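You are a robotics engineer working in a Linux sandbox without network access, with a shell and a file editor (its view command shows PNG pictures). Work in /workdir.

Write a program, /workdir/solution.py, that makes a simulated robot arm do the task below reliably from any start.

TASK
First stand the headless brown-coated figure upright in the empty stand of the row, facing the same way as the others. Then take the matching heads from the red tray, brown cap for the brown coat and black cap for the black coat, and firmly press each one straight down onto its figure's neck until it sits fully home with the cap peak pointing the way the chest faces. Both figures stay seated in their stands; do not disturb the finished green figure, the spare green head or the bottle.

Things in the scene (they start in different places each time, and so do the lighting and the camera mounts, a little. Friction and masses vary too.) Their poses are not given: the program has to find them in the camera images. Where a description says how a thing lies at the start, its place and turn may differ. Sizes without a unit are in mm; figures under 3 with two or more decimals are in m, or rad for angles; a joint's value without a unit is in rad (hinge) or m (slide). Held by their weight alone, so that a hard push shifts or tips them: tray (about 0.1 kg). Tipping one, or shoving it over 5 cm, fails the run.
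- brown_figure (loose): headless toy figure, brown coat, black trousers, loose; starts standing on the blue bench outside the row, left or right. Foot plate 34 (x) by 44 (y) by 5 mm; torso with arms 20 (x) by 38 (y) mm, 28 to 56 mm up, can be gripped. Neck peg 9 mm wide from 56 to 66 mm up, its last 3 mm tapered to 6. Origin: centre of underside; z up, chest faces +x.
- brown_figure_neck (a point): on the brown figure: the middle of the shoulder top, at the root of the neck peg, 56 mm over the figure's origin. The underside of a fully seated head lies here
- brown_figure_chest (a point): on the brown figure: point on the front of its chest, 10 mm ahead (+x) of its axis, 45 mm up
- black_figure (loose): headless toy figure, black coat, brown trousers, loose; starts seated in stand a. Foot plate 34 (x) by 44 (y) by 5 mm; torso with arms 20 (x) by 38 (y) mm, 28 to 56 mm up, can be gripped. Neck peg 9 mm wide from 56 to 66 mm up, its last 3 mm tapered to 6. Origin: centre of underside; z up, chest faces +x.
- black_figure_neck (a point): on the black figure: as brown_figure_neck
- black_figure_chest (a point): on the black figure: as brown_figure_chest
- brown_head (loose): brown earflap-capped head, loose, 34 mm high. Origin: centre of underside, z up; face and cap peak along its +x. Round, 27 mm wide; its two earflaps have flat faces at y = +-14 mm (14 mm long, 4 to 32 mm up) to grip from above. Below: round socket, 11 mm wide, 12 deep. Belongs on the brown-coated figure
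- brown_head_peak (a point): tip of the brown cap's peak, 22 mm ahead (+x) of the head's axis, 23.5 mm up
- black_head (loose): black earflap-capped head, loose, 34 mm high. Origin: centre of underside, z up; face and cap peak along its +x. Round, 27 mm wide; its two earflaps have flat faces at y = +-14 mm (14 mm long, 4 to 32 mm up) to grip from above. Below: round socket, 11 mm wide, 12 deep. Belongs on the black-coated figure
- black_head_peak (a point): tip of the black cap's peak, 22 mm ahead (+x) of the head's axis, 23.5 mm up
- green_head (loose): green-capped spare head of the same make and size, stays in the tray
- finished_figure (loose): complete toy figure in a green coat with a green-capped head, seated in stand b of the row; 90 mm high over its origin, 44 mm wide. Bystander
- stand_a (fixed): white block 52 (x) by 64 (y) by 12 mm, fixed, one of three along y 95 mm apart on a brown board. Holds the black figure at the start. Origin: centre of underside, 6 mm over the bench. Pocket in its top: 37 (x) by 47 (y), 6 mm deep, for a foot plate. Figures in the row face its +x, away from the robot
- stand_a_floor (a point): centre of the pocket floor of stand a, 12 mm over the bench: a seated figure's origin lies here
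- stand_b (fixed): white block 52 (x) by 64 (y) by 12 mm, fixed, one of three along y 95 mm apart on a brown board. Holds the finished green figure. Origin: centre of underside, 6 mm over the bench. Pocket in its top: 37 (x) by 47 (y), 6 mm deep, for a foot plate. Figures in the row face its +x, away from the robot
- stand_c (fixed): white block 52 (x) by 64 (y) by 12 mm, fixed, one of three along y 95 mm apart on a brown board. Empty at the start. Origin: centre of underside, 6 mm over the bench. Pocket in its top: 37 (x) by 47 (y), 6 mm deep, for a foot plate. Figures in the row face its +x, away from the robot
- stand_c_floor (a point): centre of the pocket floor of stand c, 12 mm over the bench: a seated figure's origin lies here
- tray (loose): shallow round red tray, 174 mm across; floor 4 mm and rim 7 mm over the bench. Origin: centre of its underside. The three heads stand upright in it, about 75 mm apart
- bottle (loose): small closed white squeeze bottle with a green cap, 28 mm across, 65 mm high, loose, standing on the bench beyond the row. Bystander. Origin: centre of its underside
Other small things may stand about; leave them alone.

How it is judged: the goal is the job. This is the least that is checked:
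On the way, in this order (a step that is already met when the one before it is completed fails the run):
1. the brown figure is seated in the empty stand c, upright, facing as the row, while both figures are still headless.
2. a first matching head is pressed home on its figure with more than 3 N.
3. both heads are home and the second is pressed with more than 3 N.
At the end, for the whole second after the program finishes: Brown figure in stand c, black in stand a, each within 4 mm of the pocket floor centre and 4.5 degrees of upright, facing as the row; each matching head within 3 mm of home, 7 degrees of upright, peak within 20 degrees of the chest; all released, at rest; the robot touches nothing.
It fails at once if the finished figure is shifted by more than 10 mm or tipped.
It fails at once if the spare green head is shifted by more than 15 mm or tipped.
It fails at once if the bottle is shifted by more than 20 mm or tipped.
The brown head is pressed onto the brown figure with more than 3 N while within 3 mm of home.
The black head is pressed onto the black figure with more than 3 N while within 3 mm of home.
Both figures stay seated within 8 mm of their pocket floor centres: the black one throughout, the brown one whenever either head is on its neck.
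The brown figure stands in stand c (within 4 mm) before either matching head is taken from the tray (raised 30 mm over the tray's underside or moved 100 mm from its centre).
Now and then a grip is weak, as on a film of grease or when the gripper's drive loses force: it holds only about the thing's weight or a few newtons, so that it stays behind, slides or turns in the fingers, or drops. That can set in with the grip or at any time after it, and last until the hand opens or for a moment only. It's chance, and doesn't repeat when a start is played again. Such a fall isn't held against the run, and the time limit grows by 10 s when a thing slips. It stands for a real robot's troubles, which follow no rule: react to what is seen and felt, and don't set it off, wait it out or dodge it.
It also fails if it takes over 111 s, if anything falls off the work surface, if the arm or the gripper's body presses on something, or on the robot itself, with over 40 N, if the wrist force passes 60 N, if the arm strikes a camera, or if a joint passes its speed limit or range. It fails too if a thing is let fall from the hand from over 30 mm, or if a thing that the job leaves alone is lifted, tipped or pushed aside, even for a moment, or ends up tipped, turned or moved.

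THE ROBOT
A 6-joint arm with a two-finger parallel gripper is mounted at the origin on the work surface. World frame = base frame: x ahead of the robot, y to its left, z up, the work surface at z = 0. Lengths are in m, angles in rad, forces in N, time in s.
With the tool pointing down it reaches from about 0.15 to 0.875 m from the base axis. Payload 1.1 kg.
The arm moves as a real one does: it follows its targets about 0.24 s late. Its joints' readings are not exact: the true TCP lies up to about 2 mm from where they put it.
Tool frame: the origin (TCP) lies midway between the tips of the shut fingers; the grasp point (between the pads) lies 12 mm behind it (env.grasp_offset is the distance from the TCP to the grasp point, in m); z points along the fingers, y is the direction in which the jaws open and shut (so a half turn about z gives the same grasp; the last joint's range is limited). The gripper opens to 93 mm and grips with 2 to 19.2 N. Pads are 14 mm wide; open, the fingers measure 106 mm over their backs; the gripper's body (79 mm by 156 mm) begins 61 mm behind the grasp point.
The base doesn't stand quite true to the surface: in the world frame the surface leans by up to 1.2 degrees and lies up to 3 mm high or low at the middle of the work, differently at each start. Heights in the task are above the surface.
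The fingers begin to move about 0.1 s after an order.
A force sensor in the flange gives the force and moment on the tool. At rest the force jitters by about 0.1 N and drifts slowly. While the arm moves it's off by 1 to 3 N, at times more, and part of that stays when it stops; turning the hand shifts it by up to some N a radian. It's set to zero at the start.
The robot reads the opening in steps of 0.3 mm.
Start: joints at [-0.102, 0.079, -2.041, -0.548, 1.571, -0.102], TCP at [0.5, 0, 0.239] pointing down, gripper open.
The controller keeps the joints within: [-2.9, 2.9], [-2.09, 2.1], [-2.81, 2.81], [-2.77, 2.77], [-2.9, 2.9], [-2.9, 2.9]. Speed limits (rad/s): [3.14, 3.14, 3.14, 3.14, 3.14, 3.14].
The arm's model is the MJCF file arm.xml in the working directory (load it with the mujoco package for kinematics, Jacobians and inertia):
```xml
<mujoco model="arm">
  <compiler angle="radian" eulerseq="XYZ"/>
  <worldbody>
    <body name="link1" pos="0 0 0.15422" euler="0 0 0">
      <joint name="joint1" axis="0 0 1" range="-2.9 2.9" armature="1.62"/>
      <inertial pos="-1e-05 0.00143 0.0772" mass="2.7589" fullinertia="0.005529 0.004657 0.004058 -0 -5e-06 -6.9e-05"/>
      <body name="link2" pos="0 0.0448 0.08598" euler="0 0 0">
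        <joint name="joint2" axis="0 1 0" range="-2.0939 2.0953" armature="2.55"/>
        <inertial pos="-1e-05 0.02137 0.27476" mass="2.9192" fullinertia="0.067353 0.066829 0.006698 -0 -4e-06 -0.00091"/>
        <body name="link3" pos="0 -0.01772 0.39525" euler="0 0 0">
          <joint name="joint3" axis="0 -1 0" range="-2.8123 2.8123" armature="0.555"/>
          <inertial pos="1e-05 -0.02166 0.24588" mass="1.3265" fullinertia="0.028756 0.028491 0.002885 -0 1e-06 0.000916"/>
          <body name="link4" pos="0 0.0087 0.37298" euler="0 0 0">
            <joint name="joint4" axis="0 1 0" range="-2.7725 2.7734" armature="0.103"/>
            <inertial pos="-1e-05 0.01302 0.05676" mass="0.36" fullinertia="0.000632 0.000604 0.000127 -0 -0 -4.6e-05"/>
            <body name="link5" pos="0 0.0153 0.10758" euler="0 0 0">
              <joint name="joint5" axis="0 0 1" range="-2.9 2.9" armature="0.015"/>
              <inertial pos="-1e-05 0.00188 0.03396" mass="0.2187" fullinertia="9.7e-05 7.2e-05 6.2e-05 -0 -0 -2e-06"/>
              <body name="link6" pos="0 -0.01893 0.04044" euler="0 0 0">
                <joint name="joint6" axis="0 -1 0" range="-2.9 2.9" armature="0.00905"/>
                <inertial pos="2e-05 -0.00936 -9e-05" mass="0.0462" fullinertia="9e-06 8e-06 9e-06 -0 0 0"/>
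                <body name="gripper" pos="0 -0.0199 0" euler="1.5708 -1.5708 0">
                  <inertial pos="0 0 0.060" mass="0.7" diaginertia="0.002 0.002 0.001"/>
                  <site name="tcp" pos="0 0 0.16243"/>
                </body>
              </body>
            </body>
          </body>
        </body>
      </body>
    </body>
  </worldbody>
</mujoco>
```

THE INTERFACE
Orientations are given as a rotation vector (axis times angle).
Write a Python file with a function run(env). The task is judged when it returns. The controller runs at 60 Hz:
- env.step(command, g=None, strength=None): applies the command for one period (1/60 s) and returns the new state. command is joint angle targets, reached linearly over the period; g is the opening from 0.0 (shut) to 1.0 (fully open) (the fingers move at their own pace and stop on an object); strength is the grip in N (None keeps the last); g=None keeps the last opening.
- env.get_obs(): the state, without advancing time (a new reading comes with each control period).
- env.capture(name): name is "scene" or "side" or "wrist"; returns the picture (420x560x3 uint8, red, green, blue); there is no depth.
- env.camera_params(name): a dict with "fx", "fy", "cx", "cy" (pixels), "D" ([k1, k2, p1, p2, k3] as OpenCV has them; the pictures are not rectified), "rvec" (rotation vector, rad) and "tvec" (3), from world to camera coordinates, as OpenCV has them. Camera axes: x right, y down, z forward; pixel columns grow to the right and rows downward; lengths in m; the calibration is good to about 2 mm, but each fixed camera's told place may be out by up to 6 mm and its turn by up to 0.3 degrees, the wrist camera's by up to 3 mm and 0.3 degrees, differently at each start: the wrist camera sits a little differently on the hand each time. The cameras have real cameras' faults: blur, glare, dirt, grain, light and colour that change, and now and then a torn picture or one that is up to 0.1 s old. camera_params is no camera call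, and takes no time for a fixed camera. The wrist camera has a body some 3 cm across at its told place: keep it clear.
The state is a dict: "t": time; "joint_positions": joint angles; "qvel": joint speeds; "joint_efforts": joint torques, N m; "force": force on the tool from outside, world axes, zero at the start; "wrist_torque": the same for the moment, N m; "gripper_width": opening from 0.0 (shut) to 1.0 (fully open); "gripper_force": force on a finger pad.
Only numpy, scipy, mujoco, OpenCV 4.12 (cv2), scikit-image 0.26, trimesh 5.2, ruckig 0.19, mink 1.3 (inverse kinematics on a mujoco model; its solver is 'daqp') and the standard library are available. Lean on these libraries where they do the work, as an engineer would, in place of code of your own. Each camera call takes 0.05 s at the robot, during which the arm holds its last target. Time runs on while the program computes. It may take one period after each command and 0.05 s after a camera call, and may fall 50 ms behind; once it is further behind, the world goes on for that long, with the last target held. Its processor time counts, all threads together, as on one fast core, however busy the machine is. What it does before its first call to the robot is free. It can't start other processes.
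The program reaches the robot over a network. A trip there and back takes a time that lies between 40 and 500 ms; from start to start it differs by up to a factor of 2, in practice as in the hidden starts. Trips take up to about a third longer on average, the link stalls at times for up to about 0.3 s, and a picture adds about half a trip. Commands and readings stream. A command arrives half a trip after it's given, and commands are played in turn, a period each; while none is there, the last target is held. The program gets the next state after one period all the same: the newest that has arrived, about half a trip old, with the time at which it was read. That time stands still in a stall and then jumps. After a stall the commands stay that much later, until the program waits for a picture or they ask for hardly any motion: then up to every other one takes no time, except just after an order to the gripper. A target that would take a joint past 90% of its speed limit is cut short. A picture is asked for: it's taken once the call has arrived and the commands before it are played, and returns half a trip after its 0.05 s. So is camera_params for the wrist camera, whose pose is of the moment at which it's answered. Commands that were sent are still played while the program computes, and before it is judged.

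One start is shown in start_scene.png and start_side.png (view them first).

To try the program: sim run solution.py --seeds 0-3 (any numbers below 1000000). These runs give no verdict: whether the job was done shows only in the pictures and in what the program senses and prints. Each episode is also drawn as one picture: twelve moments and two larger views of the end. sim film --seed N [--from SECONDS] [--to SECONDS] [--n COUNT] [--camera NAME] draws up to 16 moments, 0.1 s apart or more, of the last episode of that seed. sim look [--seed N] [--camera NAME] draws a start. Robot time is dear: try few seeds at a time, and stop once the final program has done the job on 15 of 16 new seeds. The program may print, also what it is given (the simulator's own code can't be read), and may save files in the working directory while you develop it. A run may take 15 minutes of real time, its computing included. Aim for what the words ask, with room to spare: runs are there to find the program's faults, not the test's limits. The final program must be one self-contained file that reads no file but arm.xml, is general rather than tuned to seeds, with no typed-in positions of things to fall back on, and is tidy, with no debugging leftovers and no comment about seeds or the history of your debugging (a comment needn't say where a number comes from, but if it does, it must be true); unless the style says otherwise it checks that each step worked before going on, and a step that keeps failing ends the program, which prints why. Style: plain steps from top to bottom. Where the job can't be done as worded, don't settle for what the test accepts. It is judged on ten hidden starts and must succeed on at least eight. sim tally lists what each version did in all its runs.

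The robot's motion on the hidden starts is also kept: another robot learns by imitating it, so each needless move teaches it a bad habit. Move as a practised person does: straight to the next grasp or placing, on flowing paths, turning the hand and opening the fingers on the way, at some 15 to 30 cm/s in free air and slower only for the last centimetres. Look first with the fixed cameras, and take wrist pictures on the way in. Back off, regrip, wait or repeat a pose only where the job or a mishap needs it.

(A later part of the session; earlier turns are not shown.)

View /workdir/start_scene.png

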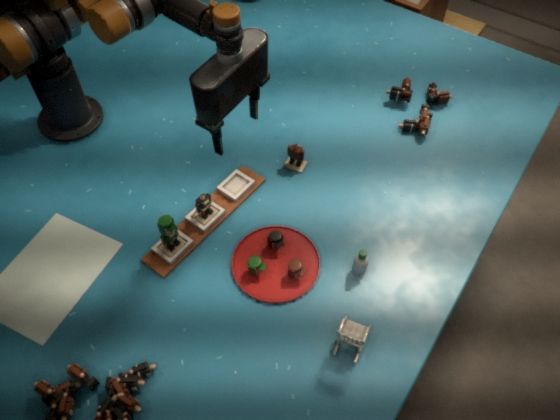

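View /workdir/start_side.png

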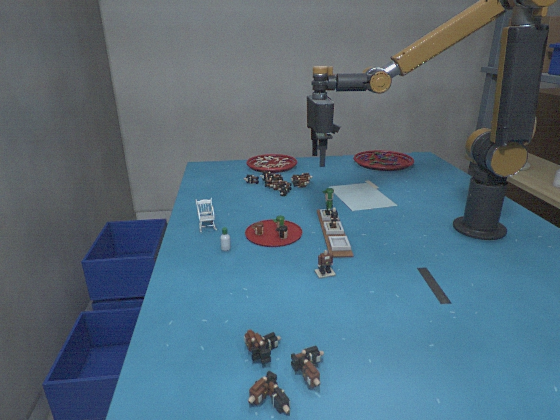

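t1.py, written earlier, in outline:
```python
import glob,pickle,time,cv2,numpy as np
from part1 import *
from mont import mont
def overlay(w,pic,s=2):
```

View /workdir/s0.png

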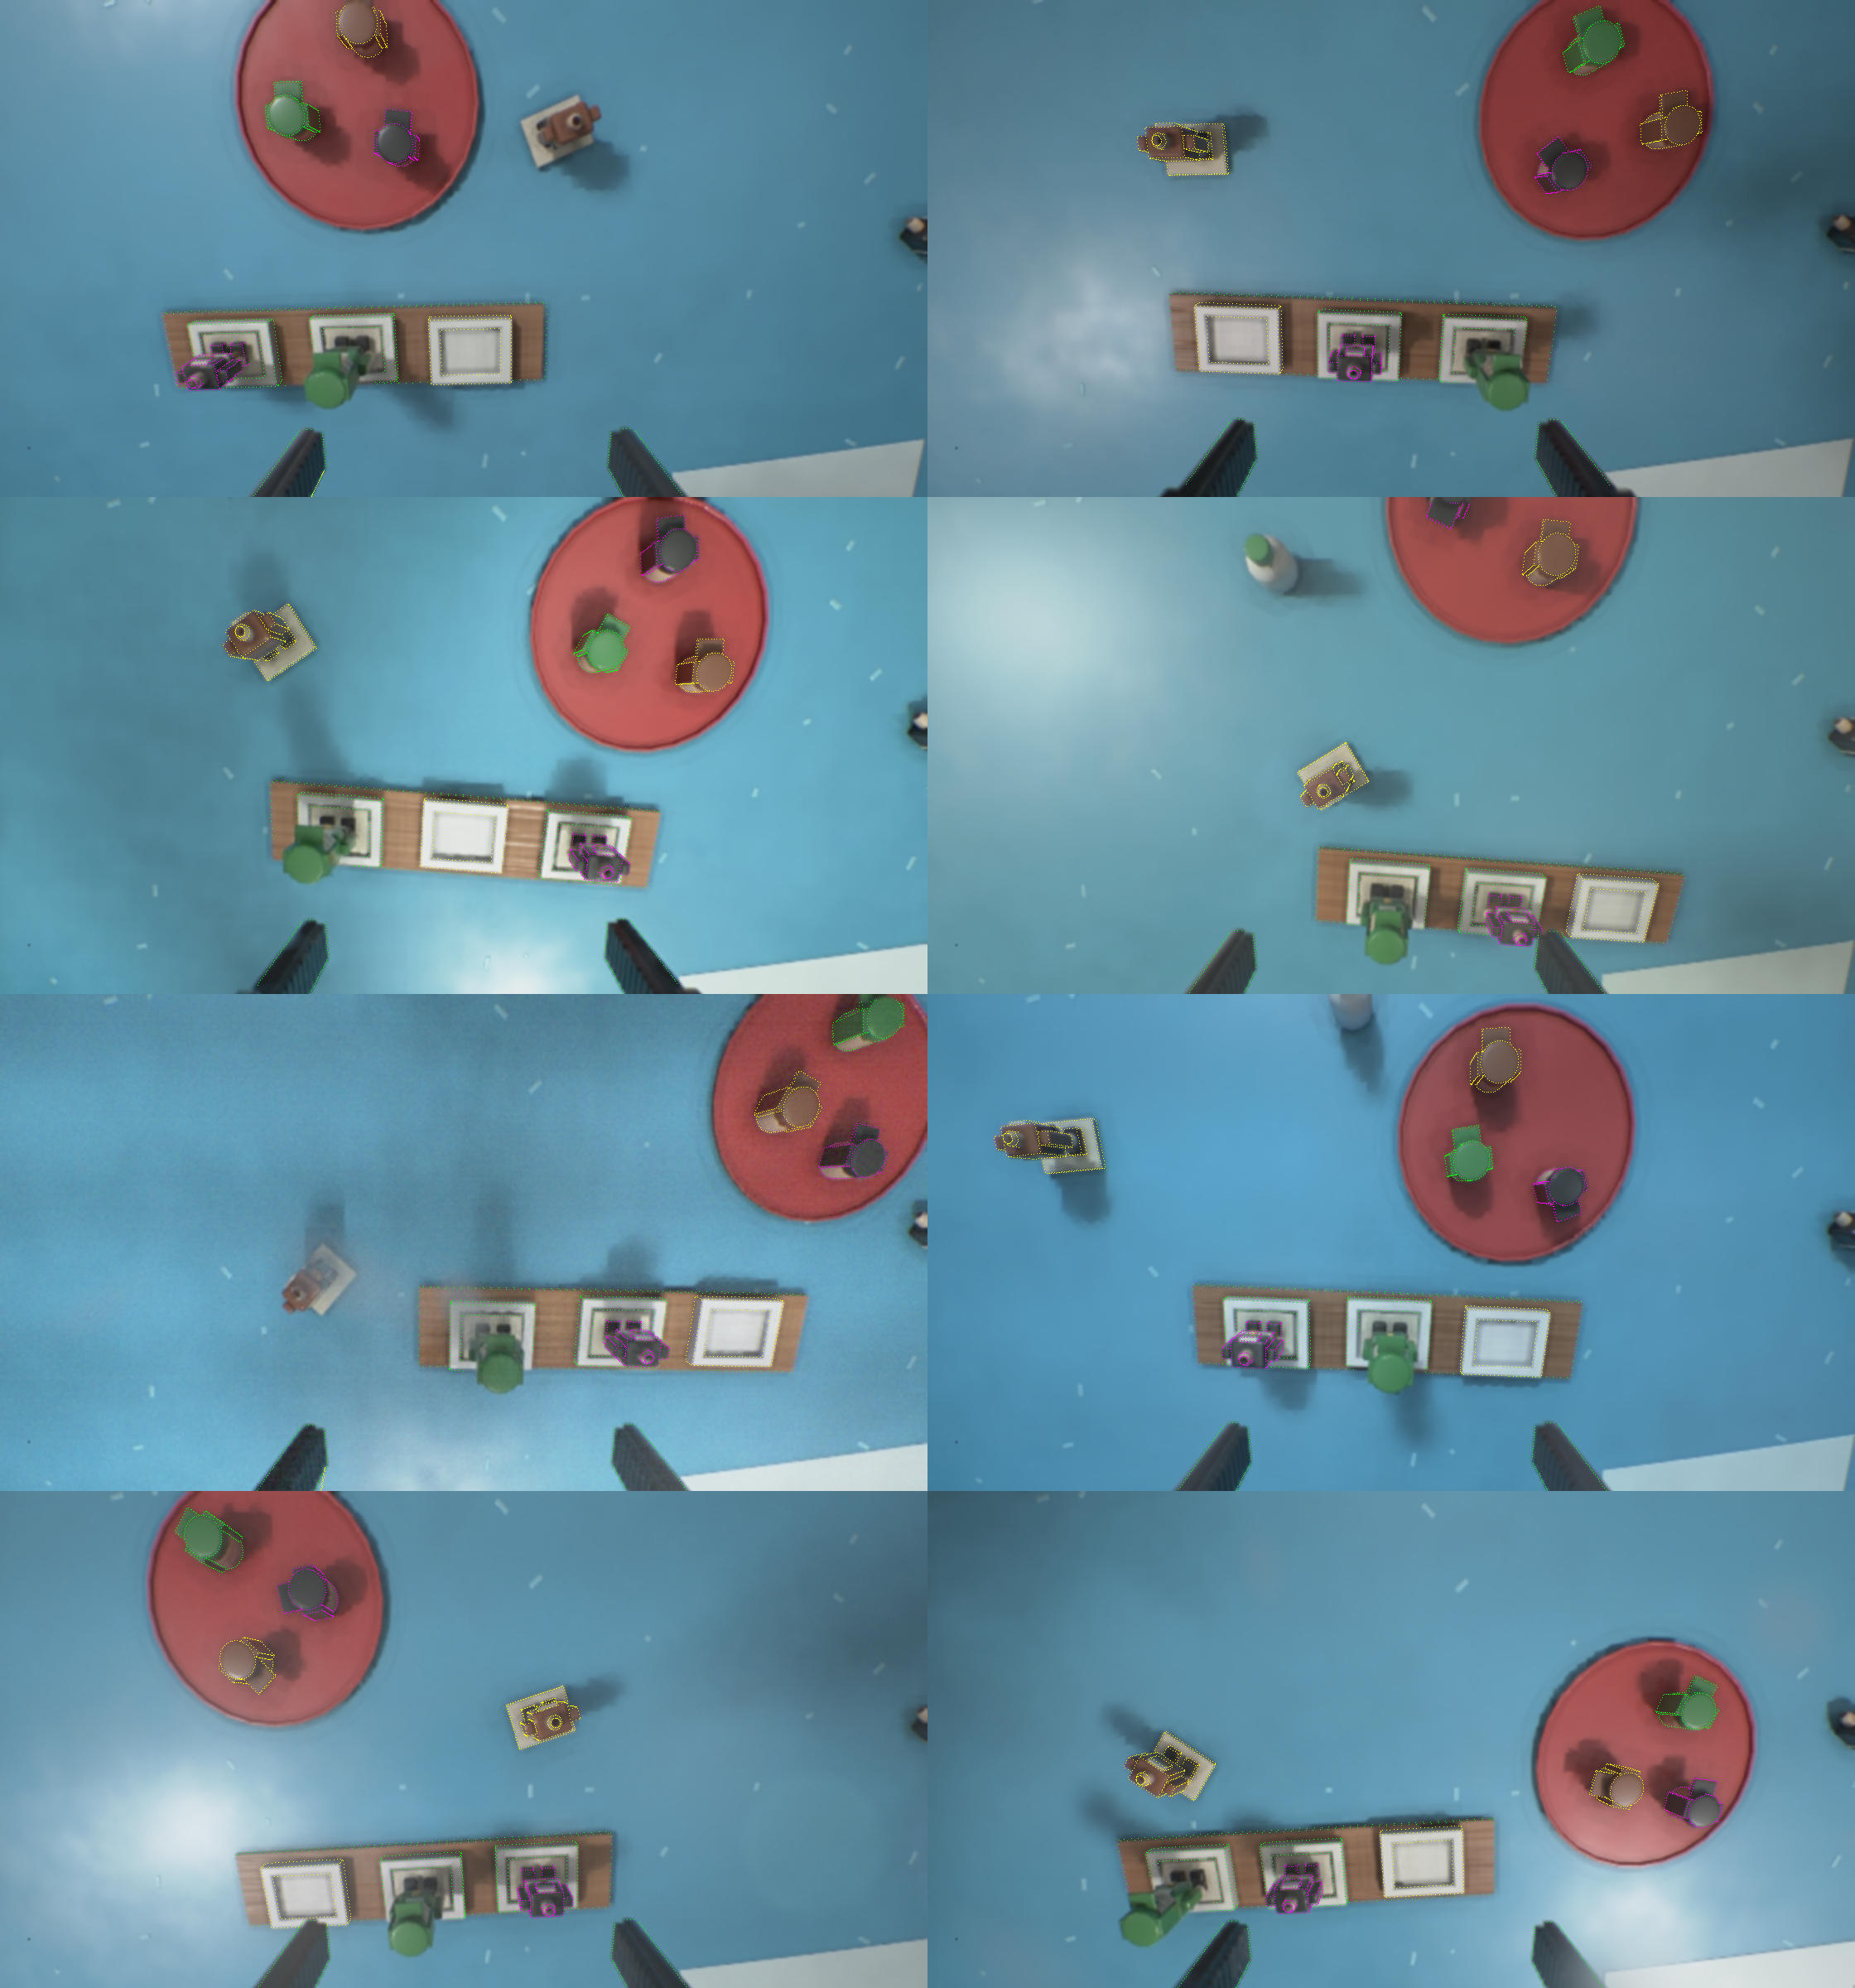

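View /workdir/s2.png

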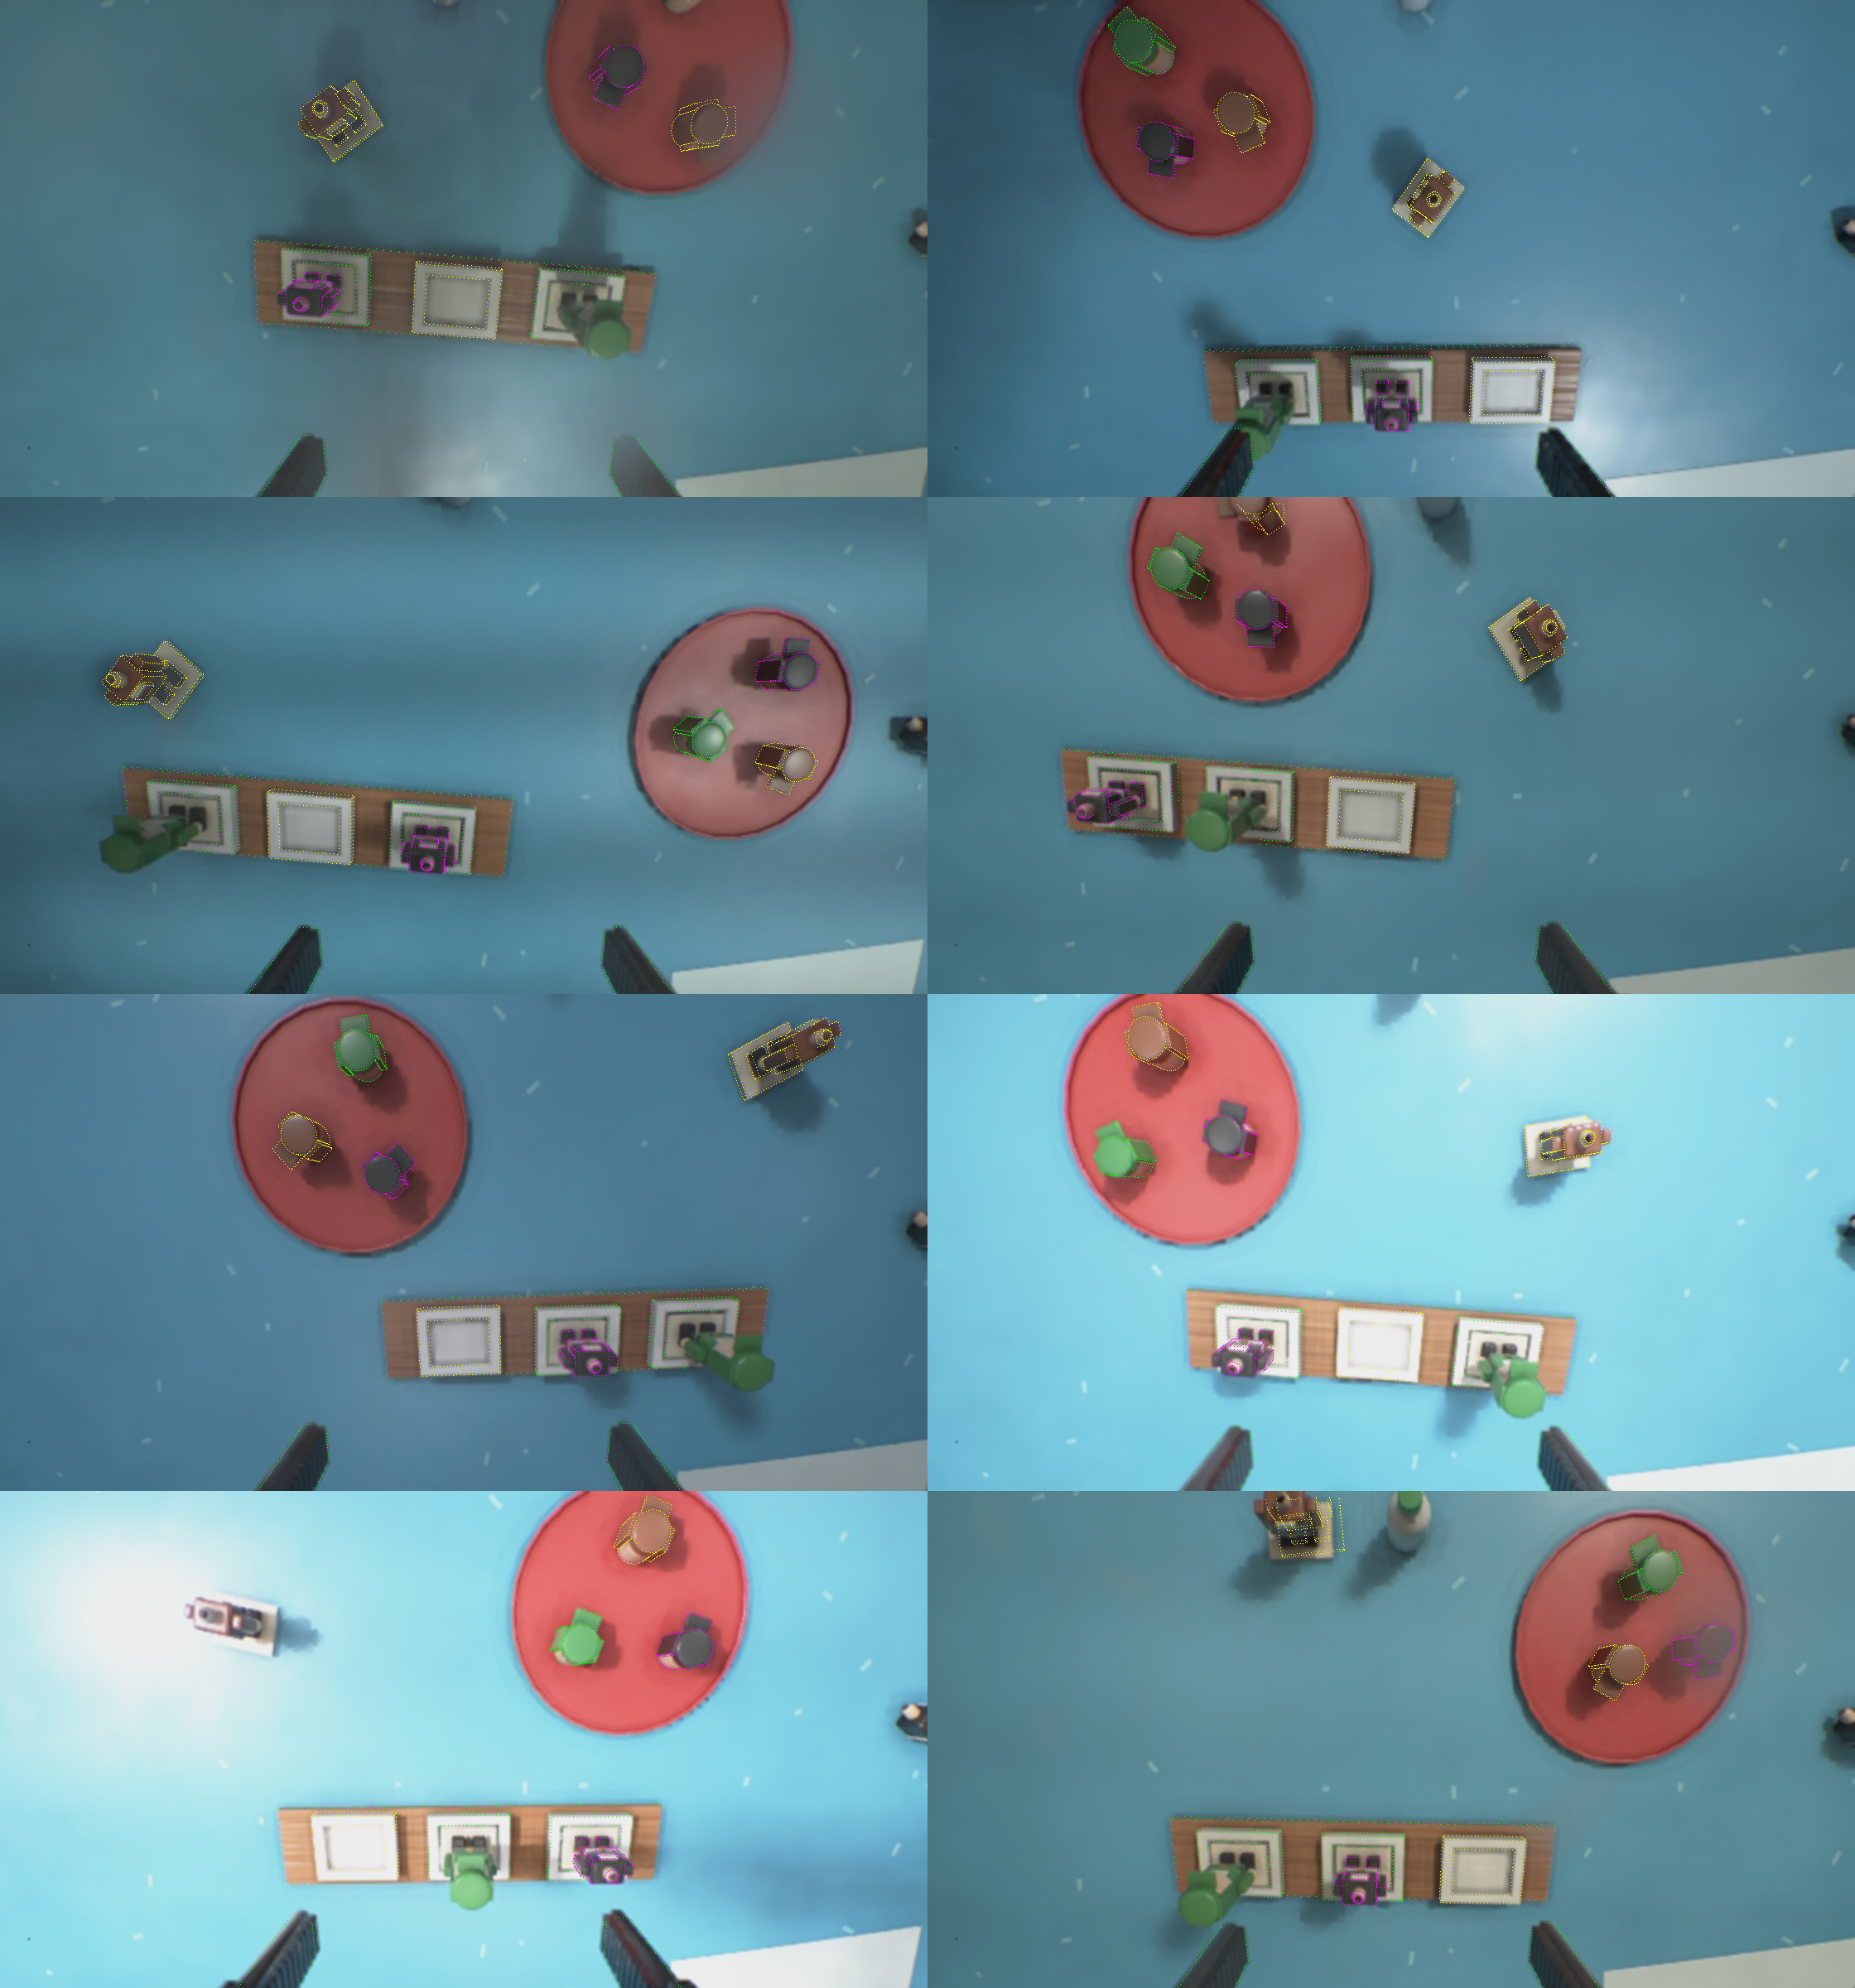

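```bash
cd /workdir; cat > prof.py <<'E'
import cProfile,pstats,glob,pickle
from t1 import *
ds=[pickle.load(open(f,'rb')) for f in sorted(glob.glob('data/st_*'))[:4]]
cProfile.run('for d in ds: start(d)','/tmp/p');pstats.Stats('/tmp/p').sort_stats('tottime').print_stats(14)
E
OMP_NUM_THREADS=1 python prof.py | cut -c1-150 | tail -22
```

```text
         403405 function calls (402674 primitive calls) in 6.455 seconds

   Ordered by: internal time
   List reduced from 215 to 14 due to restriction <14>

   ncalls  tottime  percall  cumtime  percall filename:lineno(function)
       96    2.284    0.024    2.284    0.024 {filter2D}
     8441    0.475    0.000    0.475    0.000 {method 'reduce' of 'numpy.ufunc' objects}
     3010    0.304    0.000    0.465    0.000 /workdir/part1.py:207(project)
     7097    0.277    0.000    0.277    0.000 {Rodrigues}
      604    0.252    0.000    0.252    0.000 {remap}
      588    0.234    0.000    0.544    0.001 /workdir/part1.py:220(match)
      632    0.181    0.000    0.181    0.000 {built-in method mujoco._functions.mj_multiRay}
       96    0.155    0.002    0.462    0.005 /workdir/part1.py:434(peaks)
     2954    0.135    0.000    0.138    0.000 /workdir/part1.py:56(apply)
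      616    0.102    0.000    0.102    0.000 {method 'take' of 'numpy.ndarray' objects}
    736/5    0.093    0.000    0.241    0.048 /workdir/part1.py:312(_show)
      180    0.067    0.000    0.263    0.001 /workdir/part1.py:231(edge_offsets)
```

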